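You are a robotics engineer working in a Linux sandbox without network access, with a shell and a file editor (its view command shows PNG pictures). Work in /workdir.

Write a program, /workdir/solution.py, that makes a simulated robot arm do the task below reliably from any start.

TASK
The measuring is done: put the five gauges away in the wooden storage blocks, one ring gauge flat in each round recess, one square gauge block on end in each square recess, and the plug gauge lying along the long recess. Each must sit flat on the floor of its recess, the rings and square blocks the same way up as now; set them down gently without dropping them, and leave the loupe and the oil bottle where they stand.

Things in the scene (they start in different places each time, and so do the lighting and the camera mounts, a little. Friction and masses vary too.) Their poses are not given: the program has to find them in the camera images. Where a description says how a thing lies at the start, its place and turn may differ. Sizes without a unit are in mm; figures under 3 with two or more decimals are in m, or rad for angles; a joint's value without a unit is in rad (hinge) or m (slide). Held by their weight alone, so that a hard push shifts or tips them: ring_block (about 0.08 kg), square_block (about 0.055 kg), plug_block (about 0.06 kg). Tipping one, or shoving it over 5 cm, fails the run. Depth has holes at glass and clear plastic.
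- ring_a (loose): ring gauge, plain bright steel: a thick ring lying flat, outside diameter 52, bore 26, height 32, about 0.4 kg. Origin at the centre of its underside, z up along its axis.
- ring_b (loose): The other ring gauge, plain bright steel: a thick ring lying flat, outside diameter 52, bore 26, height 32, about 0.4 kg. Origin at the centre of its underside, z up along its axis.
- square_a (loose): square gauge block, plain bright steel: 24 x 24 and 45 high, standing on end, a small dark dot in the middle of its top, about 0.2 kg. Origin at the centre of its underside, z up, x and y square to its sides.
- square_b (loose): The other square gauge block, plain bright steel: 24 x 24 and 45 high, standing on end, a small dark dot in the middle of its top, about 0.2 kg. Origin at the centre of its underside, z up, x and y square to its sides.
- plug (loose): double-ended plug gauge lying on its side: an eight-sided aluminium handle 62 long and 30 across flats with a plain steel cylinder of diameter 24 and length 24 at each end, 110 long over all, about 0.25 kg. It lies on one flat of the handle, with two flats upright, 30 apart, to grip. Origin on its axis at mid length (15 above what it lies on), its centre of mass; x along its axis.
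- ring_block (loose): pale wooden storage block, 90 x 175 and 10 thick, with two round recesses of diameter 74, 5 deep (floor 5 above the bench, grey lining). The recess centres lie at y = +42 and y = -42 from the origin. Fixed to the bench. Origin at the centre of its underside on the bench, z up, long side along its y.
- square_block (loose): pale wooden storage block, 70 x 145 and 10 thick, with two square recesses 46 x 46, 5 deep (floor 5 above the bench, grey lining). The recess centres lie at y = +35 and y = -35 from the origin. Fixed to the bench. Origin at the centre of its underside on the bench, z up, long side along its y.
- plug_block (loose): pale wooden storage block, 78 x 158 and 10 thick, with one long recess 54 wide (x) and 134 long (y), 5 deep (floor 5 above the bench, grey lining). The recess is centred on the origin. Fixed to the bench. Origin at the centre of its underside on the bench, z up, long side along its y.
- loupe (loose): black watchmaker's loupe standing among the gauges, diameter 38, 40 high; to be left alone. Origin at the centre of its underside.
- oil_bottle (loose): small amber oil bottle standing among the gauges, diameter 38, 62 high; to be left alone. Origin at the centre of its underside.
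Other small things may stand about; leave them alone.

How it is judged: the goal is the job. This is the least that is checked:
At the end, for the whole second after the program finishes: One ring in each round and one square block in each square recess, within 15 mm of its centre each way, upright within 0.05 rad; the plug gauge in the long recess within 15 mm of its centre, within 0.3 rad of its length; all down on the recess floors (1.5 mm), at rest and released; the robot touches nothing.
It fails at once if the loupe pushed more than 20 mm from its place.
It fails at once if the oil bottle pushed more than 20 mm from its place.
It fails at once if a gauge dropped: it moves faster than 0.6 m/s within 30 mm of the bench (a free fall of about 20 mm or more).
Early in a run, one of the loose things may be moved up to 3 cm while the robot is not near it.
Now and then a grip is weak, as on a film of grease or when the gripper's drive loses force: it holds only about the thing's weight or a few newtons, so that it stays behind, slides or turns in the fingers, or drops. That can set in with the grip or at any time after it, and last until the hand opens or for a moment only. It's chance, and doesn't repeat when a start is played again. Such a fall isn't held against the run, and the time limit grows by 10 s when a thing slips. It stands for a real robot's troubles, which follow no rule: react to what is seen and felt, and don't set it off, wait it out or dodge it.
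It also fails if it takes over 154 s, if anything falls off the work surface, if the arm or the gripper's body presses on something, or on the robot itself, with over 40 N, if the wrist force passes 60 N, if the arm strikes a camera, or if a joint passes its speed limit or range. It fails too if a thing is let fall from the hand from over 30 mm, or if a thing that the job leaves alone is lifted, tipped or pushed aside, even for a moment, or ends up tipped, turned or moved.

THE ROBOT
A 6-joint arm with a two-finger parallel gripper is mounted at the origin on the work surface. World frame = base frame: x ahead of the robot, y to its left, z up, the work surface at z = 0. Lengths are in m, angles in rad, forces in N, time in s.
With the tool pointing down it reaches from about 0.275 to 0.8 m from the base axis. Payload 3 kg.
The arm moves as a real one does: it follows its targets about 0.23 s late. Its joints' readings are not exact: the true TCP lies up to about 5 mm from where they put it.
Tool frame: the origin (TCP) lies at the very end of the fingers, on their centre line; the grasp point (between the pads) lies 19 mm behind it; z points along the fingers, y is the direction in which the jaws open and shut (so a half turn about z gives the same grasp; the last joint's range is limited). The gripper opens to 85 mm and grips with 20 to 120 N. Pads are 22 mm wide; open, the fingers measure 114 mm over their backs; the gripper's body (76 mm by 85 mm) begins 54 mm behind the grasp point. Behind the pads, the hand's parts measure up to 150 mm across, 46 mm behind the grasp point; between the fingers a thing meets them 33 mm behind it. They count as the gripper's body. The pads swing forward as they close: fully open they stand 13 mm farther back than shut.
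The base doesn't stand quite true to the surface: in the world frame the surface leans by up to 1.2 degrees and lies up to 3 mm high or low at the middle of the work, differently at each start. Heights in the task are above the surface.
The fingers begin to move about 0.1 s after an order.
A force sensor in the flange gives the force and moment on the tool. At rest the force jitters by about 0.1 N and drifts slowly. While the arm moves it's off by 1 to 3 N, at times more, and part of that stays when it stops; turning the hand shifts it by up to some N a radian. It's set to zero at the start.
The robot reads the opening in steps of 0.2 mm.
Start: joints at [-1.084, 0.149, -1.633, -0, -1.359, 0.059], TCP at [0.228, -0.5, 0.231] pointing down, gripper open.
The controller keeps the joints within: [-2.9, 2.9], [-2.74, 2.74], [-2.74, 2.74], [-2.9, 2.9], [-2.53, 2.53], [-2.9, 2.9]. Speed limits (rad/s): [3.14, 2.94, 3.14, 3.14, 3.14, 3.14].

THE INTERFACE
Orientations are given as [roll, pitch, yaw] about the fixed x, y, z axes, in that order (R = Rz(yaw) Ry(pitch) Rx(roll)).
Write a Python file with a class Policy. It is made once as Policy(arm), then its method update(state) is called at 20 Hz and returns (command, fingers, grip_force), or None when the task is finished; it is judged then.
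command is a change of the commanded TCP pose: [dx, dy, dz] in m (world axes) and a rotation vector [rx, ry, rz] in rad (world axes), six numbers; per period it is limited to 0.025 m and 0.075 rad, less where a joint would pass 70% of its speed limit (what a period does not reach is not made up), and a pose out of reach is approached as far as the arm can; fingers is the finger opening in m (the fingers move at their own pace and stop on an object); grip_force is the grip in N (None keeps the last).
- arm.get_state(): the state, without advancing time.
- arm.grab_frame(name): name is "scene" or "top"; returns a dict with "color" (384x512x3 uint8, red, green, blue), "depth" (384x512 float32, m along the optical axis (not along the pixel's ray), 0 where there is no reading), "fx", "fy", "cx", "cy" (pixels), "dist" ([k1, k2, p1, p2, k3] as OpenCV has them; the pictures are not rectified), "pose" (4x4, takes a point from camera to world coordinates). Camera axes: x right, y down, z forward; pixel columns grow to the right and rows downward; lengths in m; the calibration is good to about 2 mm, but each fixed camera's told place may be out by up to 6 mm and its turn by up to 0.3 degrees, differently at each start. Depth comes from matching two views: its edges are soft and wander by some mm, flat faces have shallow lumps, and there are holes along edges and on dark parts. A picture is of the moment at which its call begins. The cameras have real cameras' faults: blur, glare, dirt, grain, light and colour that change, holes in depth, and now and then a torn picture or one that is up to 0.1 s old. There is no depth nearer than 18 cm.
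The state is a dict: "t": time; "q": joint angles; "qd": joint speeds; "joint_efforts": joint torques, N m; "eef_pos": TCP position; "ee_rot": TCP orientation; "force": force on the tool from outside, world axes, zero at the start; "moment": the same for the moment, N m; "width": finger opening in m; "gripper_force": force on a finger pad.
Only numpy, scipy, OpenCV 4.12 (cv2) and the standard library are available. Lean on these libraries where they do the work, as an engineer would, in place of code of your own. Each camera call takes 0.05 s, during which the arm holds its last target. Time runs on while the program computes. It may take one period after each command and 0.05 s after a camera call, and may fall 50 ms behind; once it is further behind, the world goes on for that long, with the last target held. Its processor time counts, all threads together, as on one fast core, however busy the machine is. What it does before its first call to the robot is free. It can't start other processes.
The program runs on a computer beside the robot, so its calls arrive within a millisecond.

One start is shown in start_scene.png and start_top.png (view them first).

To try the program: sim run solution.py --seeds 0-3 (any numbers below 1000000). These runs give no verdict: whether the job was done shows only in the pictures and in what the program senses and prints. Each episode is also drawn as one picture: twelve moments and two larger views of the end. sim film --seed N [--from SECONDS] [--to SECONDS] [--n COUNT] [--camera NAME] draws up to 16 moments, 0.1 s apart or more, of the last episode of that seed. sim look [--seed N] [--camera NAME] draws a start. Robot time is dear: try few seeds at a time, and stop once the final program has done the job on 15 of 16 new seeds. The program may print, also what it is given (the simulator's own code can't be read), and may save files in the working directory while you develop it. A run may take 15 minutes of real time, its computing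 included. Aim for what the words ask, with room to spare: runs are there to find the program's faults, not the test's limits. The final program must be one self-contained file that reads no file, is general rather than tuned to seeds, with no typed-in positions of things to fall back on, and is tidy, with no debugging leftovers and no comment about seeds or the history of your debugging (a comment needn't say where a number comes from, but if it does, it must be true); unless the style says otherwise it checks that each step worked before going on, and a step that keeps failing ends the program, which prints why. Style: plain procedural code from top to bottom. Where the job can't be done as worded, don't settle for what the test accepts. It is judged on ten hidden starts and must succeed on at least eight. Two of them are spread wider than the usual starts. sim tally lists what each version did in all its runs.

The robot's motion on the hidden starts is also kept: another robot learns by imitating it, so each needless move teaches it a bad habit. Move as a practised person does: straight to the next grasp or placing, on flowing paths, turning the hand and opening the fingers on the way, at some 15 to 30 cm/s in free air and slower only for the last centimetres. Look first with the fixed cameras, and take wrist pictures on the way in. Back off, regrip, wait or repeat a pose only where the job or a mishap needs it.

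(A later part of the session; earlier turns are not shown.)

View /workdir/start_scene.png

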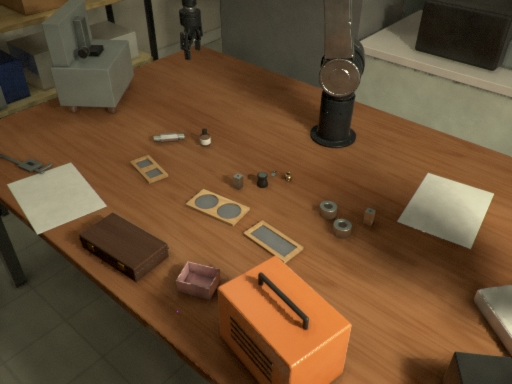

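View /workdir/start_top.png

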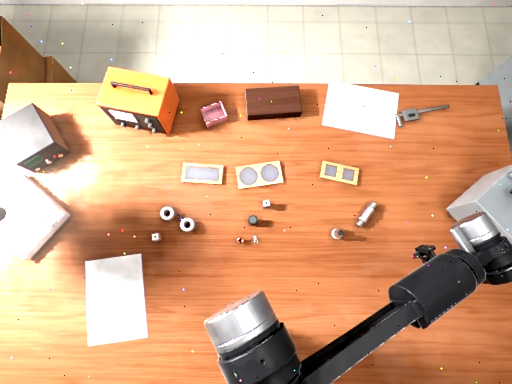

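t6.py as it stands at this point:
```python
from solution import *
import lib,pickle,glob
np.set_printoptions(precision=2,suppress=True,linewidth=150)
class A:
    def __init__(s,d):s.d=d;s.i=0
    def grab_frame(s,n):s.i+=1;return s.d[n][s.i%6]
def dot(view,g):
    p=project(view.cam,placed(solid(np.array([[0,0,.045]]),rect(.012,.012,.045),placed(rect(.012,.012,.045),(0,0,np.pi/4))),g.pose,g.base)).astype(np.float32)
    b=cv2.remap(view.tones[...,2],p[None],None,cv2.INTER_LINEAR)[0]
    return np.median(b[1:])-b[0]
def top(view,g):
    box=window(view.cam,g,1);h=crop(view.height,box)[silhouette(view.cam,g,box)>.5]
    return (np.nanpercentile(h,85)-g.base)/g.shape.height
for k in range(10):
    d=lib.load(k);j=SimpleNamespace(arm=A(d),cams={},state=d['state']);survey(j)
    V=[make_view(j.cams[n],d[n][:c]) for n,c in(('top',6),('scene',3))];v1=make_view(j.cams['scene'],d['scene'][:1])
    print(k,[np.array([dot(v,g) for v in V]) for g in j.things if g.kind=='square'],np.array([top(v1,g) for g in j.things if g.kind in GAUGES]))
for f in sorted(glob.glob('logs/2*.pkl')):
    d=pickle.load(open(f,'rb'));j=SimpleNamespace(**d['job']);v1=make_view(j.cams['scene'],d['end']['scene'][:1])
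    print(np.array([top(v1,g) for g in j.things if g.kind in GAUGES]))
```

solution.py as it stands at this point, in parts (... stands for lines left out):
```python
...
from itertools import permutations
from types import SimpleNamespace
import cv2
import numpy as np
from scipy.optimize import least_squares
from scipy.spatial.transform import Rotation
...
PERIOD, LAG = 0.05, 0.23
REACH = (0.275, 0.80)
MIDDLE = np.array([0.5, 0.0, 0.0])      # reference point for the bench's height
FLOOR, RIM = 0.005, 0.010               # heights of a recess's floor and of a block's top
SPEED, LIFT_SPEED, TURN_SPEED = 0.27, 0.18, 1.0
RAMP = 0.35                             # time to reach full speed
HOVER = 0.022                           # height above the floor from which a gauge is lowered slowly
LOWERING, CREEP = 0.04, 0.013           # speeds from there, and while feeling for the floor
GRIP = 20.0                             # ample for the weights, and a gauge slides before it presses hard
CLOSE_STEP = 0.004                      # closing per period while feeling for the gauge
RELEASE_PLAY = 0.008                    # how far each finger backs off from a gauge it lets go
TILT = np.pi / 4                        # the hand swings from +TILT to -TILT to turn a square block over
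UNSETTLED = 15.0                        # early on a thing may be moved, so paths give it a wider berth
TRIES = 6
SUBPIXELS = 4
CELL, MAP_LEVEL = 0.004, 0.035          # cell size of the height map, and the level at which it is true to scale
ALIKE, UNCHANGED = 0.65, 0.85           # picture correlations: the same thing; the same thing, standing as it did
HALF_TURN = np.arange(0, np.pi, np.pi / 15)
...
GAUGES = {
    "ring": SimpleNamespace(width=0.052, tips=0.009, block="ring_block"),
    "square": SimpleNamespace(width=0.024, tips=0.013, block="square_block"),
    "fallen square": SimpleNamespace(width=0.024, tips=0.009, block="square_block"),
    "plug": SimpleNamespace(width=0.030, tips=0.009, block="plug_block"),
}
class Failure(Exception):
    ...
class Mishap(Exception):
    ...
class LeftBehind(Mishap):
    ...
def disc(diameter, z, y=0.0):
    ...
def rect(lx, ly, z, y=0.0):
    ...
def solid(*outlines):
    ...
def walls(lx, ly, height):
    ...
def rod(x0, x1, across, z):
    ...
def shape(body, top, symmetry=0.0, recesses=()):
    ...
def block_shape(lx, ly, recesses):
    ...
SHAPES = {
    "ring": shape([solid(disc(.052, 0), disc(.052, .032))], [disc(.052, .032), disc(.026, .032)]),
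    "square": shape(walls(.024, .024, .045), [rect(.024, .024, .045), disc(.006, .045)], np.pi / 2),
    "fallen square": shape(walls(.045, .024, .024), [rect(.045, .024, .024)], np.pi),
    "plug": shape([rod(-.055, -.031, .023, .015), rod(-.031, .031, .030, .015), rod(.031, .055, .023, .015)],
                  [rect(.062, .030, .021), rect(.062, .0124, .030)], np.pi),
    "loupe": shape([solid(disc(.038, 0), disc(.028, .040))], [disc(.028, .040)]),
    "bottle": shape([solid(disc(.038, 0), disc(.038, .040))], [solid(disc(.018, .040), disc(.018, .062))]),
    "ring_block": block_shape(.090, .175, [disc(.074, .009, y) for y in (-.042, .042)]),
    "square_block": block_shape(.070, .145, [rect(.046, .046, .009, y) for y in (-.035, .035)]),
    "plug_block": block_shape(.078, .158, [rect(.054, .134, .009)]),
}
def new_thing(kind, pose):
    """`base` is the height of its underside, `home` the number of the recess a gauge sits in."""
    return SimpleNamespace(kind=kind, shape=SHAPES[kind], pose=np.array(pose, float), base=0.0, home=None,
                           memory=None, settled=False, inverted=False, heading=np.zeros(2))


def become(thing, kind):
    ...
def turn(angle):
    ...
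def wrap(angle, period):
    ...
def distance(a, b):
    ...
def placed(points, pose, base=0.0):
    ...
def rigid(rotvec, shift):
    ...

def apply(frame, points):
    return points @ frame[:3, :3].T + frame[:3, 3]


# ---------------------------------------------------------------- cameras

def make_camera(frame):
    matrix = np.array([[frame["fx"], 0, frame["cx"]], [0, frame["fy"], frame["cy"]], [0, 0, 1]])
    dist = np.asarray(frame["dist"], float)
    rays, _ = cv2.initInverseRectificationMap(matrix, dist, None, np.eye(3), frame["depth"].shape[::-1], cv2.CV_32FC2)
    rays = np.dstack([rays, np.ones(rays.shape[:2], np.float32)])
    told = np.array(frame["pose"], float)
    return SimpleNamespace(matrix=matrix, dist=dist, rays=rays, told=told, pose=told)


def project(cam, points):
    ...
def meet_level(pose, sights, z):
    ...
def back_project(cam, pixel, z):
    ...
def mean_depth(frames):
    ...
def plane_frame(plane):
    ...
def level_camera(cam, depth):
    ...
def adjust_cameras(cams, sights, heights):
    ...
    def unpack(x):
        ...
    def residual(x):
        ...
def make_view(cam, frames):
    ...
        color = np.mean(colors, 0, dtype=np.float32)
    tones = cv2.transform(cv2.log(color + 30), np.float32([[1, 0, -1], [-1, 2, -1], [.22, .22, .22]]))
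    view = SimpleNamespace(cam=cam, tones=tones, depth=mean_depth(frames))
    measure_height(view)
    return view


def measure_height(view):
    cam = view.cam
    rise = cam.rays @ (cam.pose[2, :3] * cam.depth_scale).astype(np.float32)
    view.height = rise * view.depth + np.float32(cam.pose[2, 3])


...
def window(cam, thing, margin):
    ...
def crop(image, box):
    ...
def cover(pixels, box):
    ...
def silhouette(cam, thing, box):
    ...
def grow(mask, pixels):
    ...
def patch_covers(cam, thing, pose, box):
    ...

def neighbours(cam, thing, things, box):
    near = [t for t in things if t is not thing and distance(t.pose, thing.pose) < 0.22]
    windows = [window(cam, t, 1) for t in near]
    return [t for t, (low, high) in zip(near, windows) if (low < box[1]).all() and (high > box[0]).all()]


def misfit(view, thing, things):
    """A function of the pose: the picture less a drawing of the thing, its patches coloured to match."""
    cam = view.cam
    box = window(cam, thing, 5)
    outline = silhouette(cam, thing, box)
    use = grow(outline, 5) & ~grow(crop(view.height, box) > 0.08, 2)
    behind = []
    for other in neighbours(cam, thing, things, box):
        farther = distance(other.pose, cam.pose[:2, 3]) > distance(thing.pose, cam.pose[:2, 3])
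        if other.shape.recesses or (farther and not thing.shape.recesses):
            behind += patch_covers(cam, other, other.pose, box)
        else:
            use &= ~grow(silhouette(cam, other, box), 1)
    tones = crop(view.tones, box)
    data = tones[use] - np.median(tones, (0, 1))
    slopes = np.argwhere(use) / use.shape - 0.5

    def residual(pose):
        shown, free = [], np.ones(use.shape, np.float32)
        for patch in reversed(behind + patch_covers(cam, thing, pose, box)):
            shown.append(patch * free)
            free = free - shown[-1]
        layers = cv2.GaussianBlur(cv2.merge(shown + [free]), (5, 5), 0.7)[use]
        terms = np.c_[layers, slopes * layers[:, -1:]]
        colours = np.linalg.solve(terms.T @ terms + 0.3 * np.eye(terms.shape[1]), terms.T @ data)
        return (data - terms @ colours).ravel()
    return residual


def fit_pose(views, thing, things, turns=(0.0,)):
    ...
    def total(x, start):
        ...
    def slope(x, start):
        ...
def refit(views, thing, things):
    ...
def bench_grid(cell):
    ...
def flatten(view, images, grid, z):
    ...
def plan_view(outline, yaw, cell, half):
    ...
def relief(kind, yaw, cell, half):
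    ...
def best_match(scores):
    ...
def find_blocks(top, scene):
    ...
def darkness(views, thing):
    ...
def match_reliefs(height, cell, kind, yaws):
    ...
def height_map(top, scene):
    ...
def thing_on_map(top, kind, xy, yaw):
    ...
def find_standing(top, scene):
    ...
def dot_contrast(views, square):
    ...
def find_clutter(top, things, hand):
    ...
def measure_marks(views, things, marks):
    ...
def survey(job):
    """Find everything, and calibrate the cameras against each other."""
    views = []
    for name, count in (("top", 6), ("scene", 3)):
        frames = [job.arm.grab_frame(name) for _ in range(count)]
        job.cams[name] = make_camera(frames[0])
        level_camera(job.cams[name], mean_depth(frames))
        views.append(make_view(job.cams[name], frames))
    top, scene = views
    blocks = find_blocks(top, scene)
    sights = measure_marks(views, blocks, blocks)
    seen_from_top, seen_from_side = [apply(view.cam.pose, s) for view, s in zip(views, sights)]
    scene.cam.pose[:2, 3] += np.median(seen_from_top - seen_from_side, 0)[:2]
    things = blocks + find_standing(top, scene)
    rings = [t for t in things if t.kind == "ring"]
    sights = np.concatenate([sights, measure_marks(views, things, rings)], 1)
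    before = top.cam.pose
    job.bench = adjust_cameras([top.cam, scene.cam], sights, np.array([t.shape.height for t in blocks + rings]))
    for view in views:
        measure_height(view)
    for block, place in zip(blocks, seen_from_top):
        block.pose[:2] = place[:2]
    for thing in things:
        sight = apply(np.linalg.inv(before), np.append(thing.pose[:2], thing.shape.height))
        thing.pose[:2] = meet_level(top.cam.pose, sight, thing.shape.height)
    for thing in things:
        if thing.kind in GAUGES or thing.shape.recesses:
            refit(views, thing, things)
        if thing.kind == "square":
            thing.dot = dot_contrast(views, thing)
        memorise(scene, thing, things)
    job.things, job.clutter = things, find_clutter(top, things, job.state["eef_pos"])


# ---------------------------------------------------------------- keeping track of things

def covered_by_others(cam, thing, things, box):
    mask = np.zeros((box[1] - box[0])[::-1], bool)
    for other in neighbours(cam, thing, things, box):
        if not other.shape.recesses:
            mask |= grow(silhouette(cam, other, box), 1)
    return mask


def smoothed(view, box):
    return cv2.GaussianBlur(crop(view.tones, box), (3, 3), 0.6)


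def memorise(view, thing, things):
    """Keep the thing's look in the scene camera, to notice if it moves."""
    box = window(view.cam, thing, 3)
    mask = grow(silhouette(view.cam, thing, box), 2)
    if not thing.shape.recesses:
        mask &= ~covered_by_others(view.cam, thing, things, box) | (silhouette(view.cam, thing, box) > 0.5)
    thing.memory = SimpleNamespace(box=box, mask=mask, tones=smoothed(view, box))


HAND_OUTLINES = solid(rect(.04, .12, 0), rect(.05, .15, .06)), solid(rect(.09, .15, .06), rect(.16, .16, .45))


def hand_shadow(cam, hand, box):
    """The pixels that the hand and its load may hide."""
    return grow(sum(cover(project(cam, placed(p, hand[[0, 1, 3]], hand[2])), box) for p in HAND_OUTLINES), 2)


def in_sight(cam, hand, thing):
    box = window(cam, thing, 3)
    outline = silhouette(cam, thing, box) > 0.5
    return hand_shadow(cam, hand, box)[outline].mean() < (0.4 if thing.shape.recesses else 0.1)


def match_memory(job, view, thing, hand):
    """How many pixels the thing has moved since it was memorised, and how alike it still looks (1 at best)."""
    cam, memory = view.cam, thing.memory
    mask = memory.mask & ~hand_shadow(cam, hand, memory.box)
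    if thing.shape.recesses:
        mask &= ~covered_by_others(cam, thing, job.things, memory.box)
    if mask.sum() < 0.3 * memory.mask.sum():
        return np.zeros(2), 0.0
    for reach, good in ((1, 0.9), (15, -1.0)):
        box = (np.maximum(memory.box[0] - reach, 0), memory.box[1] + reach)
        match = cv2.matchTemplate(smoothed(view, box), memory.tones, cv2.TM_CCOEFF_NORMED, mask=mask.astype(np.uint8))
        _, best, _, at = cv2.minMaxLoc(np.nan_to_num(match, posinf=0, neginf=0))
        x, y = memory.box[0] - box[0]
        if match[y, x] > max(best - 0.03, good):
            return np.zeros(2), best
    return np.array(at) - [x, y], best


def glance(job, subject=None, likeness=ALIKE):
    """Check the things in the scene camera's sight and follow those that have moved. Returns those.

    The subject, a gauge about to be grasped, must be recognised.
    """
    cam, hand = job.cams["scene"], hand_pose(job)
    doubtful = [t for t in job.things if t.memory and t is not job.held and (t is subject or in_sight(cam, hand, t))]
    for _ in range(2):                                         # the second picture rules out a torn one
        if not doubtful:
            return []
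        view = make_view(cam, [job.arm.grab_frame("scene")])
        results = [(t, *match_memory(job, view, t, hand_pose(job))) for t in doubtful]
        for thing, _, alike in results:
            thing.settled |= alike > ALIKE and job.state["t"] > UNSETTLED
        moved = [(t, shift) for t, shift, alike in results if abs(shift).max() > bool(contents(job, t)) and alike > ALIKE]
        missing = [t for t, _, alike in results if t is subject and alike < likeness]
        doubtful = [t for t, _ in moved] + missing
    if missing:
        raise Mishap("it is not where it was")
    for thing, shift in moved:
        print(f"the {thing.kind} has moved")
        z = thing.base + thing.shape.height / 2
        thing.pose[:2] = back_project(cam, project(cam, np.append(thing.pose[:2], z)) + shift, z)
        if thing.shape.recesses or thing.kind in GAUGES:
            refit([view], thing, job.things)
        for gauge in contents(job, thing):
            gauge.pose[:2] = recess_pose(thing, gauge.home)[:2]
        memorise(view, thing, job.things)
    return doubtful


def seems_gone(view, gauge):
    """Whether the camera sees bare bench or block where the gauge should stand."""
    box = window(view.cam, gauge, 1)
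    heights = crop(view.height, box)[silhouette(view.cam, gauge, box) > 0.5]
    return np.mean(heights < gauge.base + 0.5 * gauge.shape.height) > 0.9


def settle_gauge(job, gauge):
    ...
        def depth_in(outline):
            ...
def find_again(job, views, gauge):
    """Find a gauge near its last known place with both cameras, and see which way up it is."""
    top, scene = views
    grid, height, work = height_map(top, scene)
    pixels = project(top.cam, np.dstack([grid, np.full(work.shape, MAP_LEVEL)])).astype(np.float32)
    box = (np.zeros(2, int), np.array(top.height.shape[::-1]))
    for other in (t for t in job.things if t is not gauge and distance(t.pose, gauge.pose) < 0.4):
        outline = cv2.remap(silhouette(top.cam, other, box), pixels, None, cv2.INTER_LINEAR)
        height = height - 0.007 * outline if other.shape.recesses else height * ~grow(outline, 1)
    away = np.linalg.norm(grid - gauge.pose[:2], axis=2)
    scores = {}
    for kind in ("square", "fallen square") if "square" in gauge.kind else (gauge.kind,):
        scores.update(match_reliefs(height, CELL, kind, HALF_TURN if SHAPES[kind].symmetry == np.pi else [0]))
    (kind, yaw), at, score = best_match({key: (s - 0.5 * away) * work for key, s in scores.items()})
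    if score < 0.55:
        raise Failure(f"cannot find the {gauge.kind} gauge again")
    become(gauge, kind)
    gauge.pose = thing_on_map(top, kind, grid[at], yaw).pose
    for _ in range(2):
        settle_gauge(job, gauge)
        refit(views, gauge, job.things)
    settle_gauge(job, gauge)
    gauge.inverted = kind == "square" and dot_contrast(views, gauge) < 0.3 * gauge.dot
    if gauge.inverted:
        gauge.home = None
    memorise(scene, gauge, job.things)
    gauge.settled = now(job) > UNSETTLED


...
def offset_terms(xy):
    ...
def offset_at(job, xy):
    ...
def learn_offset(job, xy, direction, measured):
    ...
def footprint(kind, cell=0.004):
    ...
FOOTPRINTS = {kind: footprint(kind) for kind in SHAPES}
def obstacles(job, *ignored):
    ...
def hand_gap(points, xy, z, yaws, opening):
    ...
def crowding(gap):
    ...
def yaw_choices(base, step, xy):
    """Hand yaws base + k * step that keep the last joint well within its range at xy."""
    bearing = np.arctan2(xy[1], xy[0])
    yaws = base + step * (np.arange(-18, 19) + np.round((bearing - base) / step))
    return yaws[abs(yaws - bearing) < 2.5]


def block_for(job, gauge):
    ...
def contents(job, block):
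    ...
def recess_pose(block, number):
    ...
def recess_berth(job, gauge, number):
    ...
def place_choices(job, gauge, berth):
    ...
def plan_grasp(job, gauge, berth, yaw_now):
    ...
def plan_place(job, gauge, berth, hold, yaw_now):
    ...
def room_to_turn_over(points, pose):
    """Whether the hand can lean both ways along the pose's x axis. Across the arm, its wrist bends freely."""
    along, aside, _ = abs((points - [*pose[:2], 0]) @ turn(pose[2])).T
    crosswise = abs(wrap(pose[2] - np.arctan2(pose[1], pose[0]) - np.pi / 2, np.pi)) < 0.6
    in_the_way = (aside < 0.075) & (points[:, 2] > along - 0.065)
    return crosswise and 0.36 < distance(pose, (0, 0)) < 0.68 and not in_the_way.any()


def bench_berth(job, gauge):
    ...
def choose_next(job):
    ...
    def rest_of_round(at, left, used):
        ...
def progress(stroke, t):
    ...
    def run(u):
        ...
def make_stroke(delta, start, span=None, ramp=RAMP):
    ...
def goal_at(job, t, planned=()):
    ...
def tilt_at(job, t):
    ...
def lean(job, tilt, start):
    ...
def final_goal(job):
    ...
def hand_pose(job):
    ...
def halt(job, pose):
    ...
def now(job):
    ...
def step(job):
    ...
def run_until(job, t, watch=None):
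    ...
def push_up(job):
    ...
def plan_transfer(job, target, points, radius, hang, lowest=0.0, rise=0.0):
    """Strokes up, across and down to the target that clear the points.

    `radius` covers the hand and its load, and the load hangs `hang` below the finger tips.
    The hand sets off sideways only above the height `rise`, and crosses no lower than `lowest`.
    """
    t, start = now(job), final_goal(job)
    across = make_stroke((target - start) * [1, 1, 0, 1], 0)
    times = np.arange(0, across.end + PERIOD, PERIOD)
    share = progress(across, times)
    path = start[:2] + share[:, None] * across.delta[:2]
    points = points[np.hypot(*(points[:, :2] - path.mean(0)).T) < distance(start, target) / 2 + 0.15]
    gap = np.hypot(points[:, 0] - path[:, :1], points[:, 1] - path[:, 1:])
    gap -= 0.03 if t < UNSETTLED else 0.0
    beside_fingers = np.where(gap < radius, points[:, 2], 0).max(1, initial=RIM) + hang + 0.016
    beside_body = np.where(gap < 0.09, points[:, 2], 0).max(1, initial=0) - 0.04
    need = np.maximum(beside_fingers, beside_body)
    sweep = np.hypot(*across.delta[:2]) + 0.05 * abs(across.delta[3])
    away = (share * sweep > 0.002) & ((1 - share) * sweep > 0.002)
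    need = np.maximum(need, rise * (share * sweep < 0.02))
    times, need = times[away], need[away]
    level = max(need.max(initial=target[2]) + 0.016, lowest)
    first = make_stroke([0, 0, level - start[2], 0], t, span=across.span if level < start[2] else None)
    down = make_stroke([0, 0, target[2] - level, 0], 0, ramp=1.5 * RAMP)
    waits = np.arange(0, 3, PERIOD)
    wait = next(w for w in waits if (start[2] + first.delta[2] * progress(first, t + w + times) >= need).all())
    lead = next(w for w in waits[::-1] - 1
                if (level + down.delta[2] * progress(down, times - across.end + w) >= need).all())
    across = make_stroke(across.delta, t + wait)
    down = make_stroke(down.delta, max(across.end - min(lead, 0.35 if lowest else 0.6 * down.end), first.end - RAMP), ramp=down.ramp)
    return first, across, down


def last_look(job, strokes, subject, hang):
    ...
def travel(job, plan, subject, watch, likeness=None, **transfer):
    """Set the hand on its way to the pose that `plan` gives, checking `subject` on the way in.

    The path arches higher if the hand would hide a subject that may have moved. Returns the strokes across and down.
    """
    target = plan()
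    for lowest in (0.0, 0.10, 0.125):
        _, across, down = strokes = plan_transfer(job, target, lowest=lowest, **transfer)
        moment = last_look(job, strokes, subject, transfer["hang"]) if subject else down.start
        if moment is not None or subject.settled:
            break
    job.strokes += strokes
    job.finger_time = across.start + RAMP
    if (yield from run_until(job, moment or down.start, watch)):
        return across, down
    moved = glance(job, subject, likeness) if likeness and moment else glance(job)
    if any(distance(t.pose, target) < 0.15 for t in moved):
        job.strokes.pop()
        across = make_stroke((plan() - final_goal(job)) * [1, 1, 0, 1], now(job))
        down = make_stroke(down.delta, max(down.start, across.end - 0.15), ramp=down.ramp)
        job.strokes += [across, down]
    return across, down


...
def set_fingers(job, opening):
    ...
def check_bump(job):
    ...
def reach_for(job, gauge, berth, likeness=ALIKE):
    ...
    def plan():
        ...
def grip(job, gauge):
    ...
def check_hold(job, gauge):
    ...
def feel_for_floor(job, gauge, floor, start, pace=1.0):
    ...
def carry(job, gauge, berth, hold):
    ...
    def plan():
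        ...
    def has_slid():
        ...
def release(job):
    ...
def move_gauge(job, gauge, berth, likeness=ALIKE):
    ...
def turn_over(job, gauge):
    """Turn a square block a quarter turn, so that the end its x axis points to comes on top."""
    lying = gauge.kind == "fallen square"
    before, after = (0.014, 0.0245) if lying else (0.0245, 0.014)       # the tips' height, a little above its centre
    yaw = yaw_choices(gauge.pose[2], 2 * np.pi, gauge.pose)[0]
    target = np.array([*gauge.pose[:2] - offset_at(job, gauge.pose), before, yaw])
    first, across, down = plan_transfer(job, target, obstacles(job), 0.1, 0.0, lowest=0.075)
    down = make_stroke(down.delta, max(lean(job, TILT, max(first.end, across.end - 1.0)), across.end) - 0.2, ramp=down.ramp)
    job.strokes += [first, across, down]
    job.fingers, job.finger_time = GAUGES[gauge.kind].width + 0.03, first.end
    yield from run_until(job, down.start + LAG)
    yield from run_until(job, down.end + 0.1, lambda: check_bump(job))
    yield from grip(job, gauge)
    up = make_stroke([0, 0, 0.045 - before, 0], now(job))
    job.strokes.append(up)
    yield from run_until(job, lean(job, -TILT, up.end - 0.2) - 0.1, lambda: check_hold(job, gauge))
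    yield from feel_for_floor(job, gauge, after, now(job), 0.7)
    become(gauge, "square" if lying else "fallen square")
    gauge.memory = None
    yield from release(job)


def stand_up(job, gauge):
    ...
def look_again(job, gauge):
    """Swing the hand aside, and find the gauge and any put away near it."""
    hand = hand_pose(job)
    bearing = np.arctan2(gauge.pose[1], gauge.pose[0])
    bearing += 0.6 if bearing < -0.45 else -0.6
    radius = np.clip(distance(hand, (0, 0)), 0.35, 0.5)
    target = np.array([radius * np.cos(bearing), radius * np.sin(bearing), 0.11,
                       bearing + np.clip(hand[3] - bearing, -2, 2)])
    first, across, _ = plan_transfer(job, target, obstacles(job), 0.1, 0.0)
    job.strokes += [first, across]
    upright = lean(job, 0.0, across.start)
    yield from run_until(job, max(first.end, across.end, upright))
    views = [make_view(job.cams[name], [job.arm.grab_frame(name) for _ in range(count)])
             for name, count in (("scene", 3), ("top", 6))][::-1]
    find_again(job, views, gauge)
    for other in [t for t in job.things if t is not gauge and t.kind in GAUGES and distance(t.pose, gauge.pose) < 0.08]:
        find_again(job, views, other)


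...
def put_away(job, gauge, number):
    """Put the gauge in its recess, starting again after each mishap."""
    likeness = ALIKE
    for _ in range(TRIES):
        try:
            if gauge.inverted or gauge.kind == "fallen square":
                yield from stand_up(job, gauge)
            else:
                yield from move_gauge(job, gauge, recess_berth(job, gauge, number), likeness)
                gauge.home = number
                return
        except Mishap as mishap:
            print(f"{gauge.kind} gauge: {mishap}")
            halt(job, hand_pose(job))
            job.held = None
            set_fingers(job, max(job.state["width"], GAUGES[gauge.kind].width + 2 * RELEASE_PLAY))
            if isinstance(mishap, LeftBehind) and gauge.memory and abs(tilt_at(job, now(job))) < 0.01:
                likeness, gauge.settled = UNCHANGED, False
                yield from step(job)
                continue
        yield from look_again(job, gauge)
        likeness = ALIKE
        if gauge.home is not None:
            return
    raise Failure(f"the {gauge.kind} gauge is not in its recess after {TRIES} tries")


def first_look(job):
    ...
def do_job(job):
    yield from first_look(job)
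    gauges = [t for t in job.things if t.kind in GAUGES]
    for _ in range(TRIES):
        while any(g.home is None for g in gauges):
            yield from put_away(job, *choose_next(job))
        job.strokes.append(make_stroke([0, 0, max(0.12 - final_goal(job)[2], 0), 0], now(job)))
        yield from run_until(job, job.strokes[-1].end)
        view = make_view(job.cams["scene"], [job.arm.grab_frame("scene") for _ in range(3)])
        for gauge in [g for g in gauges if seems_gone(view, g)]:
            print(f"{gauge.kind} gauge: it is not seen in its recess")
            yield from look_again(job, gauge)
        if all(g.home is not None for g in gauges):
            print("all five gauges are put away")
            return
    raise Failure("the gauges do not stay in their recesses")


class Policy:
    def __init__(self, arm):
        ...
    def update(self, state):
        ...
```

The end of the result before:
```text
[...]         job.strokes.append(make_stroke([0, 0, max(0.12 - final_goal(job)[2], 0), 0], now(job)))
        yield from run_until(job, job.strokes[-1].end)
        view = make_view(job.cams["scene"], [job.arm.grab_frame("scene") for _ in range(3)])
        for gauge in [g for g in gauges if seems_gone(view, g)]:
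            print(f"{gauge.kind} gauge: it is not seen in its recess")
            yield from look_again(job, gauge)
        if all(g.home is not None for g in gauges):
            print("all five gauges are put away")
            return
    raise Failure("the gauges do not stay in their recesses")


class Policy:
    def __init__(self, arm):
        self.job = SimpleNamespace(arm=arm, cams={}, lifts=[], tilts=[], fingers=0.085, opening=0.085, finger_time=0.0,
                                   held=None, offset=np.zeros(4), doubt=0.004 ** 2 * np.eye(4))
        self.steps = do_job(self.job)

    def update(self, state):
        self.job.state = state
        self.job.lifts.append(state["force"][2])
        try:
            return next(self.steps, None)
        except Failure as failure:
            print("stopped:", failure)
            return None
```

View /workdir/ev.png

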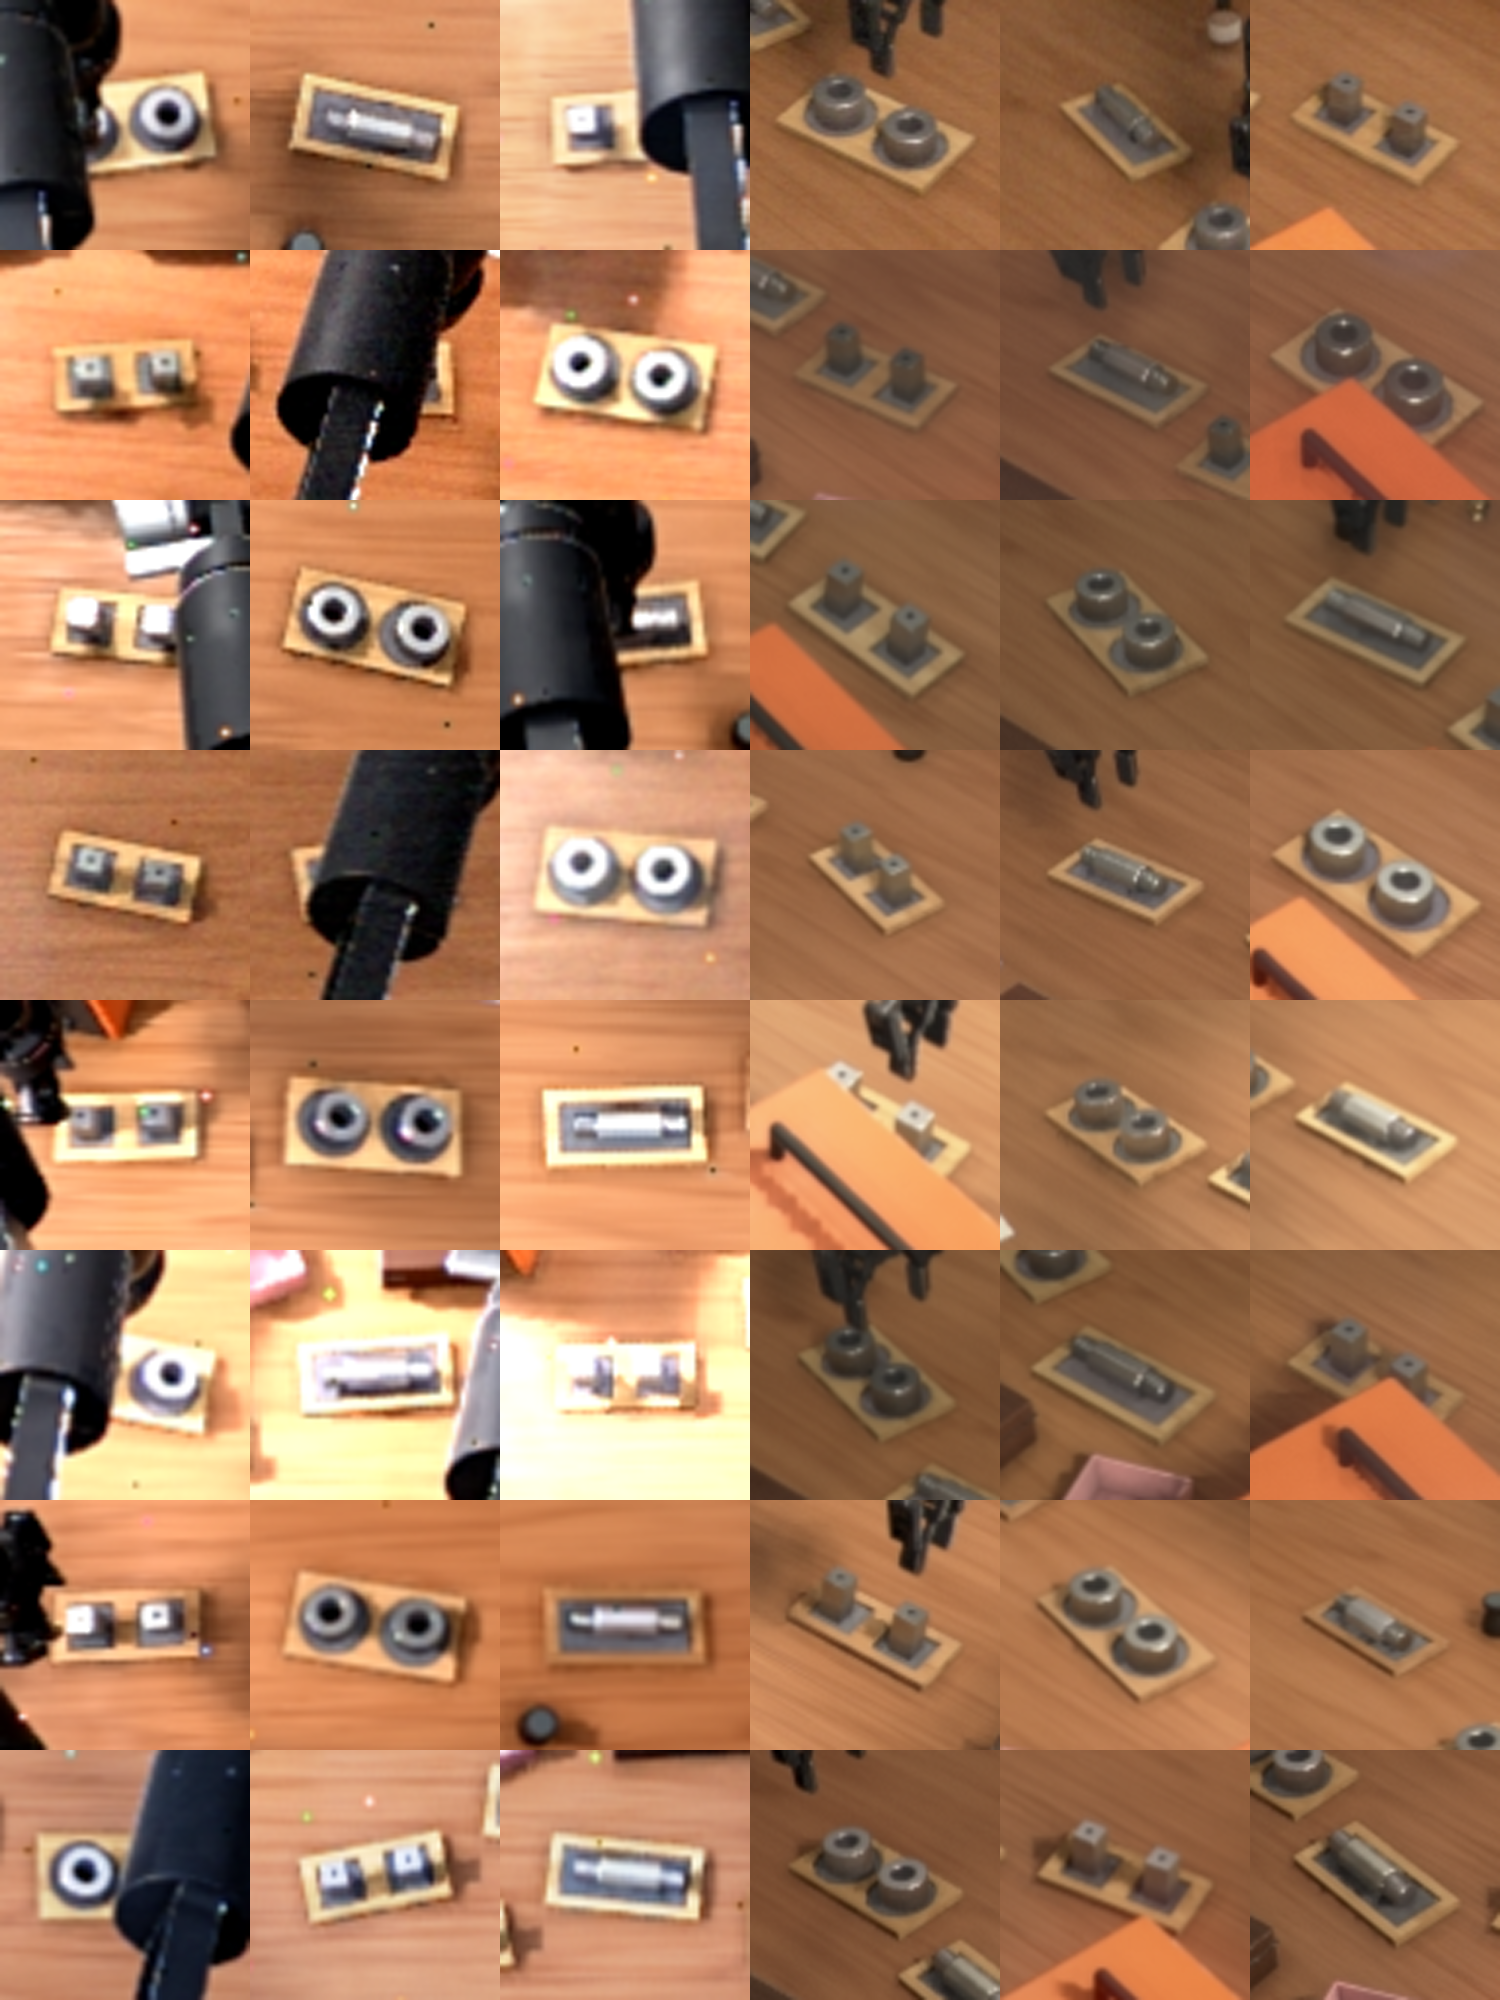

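```bash
cd /workdir; python3 - <<'E'
s=open('solution.py').read()
def sub(a,b,new):
    global s
    i=s.index(a); j=s.index(b,i) if b else len(s)
    s=s[:i]+new+s[j:]
def rep(a,b):
    global s
    assert a in s,a
    s=s.replace(a,b)
sub('def covered_by_others','def smoothed','''def covered_by_others(view, thing, things, box):
    """The pixels in which something else may be in front of the thing."""
    cam = view.cam
    own = silhouette(cam, thing, box) > 0.5
    mask = grow(crop(view.height, box) > 0.09, 2)
    for other in neighbours(cam, thing, things, box):
        if not other.shape.recesses:
            covered = grow(silhouette(cam, other, box), 1)
            mask |= covered & ~own if lies_behind(cam, other, thing) else covered
    return mask


''')
rep('''def misfit(''','''def lies_behind(cam, other, thing):
    if other.shape.recesses or thing.shape.recesses:
        return bool(other.shape.recesses)
    return distance(other.pose, cam.pose[:2, 3]) > distance(thing.pose, cam.pose[:2, 3])


def misfit(''')
rep('''        farther = distance(other.pose, cam.pose[:2, 3]) > distance(thing.pose, cam.pose[:2, 3])
        if other.shape.recesses or (farther and not thing.shape.recesses):''','''        if lies_behind(cam, other, thing):''')
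sub('def memorise','HAND_OUTLINES =','''def memorise(views, thing, things):
    """Keep the thing's look, to notice if it moves: in the first of the views that shows most of it."""
    for view in views:
        box = window(view.cam, thing, 3)
        outline = silhouette(view.cam, thing, box)
        hidden = covered_by_others(view, thing, things, box)
        thing.memory = SimpleNamespace(cam=view.cam, box=box, mask=grow(outline, 2) & ~hidden, tones=smoothed(view, box))
        if (outline * hidden).sum() < 0.45 * outline.sum():
            return


''')
rep("covered_by_others(cam, thing, job.things, memory.box)","covered_by_others(view, thing, job.things, memory.box)")
rep('''    if thing.shape.recesses:
        mask &= ~covered_by_others''','''    if thing.shape.recesses or cam.name == "top":
        mask &= ~covered_by_others''')
rep("if mask.sum() < 0.3 * memory.mask.sum():","if mask.sum() <= 0.35 * memory.mask.sum():")
sub('def glance','def seems_gone','''def glance_with(job, cam, subject, likeness):
    hand = hand_pose(job)
    doubtful = [t for t in job.things if t.memory and t.memory.cam is cam and t is not job.held
                and (t is subject or in_sight(cam, hand, t))]
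    for _ in range(2):                                         # the second picture rules out a torn one
        if not doubtful:
            return []
        view = make_view(cam, [job.arm.grab_frame(cam.name)])
        moved, missing = [], []
        for thing in doubtful:
            shift, alike = match_memory(job, view, thing, hand)
            thing.settled |= alike > ALIKE and job.state["t"] > UNSETTLED
            if thing is subject and alike < likeness:
                missing.append(thing)
            elif alike > ALIKE and abs(shift).max() > (1 if contents(job, thing) else 0):
                moved.append((thing, shift))
        doubtful = [thing for thing, _ in moved] + missing
    if missing:
        raise Mishap("it is not where it was")
    for thing, shift in moved:
        print(f"the {thing.kind} has moved")
        z = thing.base + thing.shape.height / 2
        thing.pose[:2] = back_project(cam, project(cam, np.append(thing.pose[:2], z)) + shift, z)
        if thing.shape.recesses or thing.kind in GAUGES:
            refit([view], thing, job.things)
        for gauge in contents(job, thing):
            gauge.pose[:2] = recess_pose(thing, gauge.home)[:2]
        memorise([view], thing, job.things)
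    return doubtful


def glance(job, subject=None, likeness=ALIKE):
    """Check the things in sight and follow those that have moved. Returns those.

    The subject, a gauge about to be grasped, must be recognised if it is one that the scene camera watches.
    """
    return glance_with(job, job.cams["scene"], subject, likeness) + glance_with(job, job.cams["top"], None, likeness)


''')
rep("def make_camera(frame):","def make_camera(name, frame):")
rep("SimpleNamespace(matrix=matrix,","SimpleNamespace(name=name, matrix=matrix,")
rep("make_camera(frames[0])","make_camera(name, frames[0])")
rep("        memorise(scene, thing, things)\n","    for thing in things:\n        memorise([scene, top], thing, things)\n")
rep("memorise(scene, gauge, job.things)","memorise([scene, top], gauge, job.things)")
rep('''    target = plan()
    for lowest''','''    target = plan()
    watched = subject and watched_from_side(subject)
    for lowest''')
rep('''transfer["hang"]) if subject else down.start''','''transfer["hang"]) if watched else down.start''')
rep('''def in_sight(''','''def watched_from_side(thing):
    return thing.memory is not None and thing.memory.cam.name == "scene"


def in_sight(''')
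rep("if isinstance(mishap, LeftBehind) and gauge.memory and abs","if isinstance(mishap, LeftBehind) and watched_from_side(gauge) and abs")
rep('''    views = [make_view(job.cams[name], [job.arm.grab_frame(name) for _ in range(count)])
             for name, count in (("scene", 3), ("top", 6))][::-1]
    find_again(job, views, gauge)
''','''    gauge.memory = None
    glance(job)
    scene, top = take_view(job, "scene", 3), take_view(job, "top", 6)
    find_again(job, (top, scene), gauge)
''')
rep("find_again(job, views, other)","find_again(job, (top, scene), other)")
rep('''view = make_view(job.cams["scene"], [job.arm.grab_frame("scene") for _ in range(3)])''','''view = take_view(job, "scene", 3)''')
rep("view = make_view(cam, [job.arm.grab_frame(cam.name)])","view = take_view(job, cam.name, 1)")
rep('''def measure_height(''','''def take_view(job, name, count):
    return make_view(job.cams[name], [job.arm.grab_frame(name) for _ in range(count)])


def measure_height(''')
rep("abs(yaws - bearing) < 2.5","abs(yaws - bearing) < 2.2")
rep("np.pi / 2, np.pi)) < 0.6","np.pi / 2, np.pi)) < 0.4")
rep('''    down = make_stroke(down.delta, max(across.end - min(lead, 0.35 if lowest else 0.6 * down.end), first.end - RAMP), ramp=down.ramp)
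    return first, across, down''','''    lead = min(lead, RAMP if lowest else 0.6 * down.end)
    return first, across, make_stroke(down.delta, max(across.end - lead, first.end - RAMP), ramp=down.ramp)''')
rep('''    down = make_stroke(down.delta, max(lean(job, TILT, max(first.end, across.end - 1.0)), across.end) - 0.2, ramp=down.ramp)''','''    leaning = lean(job, TILT, max(first.end, across.end - 1.0))
    down = make_stroke(down.delta, max(leaning, across.end) - 0.2, ramp=down.ramp)''')
rep('''    """`base` is the height of its underside, `home` the number of the recess a gauge sits in."""''','''    """A thing on the bench.

    `base` is the height of its underside and `home` the number of the recess a gauge sits in. It is `settled`
    once seen after the time when things get moved. `heading` is the way a gauge was last carried.
    """''')
rep('''    sights = measure_marks(views, blocks, blocks)
''','''
    # The blocks bring the cameras roughly into line; with the rings they then fix the calibration.
    sights = measure_marks(views, blocks, blocks)
''')
rep('''    for block, place in zip(blocks, seen_from_top):''','''
    # Carry the places over to the corrected cameras and refine them in both views at once.
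    for block, place in zip(blocks, seen_from_top):''')
rep('''    rings = [t for t in things if t.kind == "ring"]
    sights = np.concatenate([sights, measure_marks(views, things, rings)], 1)
''','''    rings = [t for t in things if t.kind == "ring"]
    sights = np.concatenate([sights, measure_marks(views, things, rings)], 1)
    clear = [t.shape.height for t in blocks + rings]
''') if False else None
open('solution.py','w').write(s)
E
awk 'length>122{print FILENAME": "FNR": "length}' solution.py; wc -l solution.py
cat > t8.py <<'E'
import solution as S
from solution import *
import pickle,glob,time
np.set_printoptions(precision=1,suppress=True,linewidth=150)
class A:
    def __init__(s,fr):s.d={n:[dict(f,depth=f['depth'].astype(np.float32)) for m,_,f in fr[:9] if m==n] for n in('top','scene')};s.i=0
    def grab_frame(s,n):s.i+=1;return s.d[n][s.i%len(s.d[n])]
bm=S.best_match;sc=[]
def spy(x):
    r=bm(x);sc.append(round(float(r[2]),2));return r
S.best_match=spy
ac=S.adjust_cameras
def sp2(c,s,h):
    r=ac(c,s,h);print('   marks',np.linalg.norm(meet_level(c[0].pose,s[0],h)-meet_level(c[1].pose,s[1],h),axis=1)*1e3);return r
S.adjust_cameras=sp2
for f in sorted(glob.glob('logs/2*.pkl')):
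    d=pickle.load(open(f,'rb'));j=SimpleNamespace(arm=A(d['frames']),cams={},state=d['frames'][0][1],held=None,yaw=-1.14);sc.clear();survey(j)
    t=time.process_time();m=glance(j);t=time.process_time()-t
    print(f,sc,[x.kind for x in j.things if x.memory.cam.name=='top'],m,round(t,3))
E
OMP_NUM_THREADS=1 python3 t8.py
```

```text
solution.py: 229: 123
1293 solution.py
   marks [0.2 0.5 0.3 0.7 0.3]
logs/21418190.pkl [0.68, 0.67, 0.66, 0.96, 0.94, 0.94, 0.93, 0.92, 0.92, 0.91] [] [] 0.034
   marks [0.8 0.7 0.1 0.3 0.2]
logs/21419064.pkl [0.69, 0.59, 0.55, 0.96, 0.95, 0.95, 0.94, 0.94, 0.94, 0.85] [] [] 0.036
   marks [0.2 0.2 0.3 0.5 0.2]
logs/21420011.pkl [0.78, 0.74, 0.68, 0.95, 0.94, 0.94, 0.93, 0.93, 0.91, 0.88] [] [] 0.031
   marks [0.3 0.4 0.3 0.1 0.4]
logs/21423617.pkl [0.77, 0.68, 0.64, 0.96, 0.94, 0.94, 0.93, 0.92, 0.92, 0.82] [] [] 0.031
   marks [0.6 1.1 1.1 1.  0.6]
logs/21476771.pkl [0.55, 0.55, 0.52, 0.98, 0.96, 0.95, 0.92, 0.9, 0.89, 0.89] ['square_block'] [] 0.036
   marks [0.7 1.  0.2 0.4 0.9]
logs/21477810.pkl [0.63, 0.62, 0.58, 0.96, 0.94, 0.94, 0.94, 0.92, 0.91, 0.9] [] [] 0.03
   marks [0.4 0.8 1.1 0.9 0.7]
logs/21480100.pkl [0.75, 0.69, 0.62, 0.96, 0.95, 0.95, 0.93, 0.9, 0.89, 0.83] [] [] 0.032
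   marks [0.4 0.8 0.2 0.2 1. ]
logs/21493855.pkl [0.65, 0.63, 0.61, 0.96, 0.95, 0.94, 0.91, 0.91, 0.91, 0.9] [] [] 0.038
```

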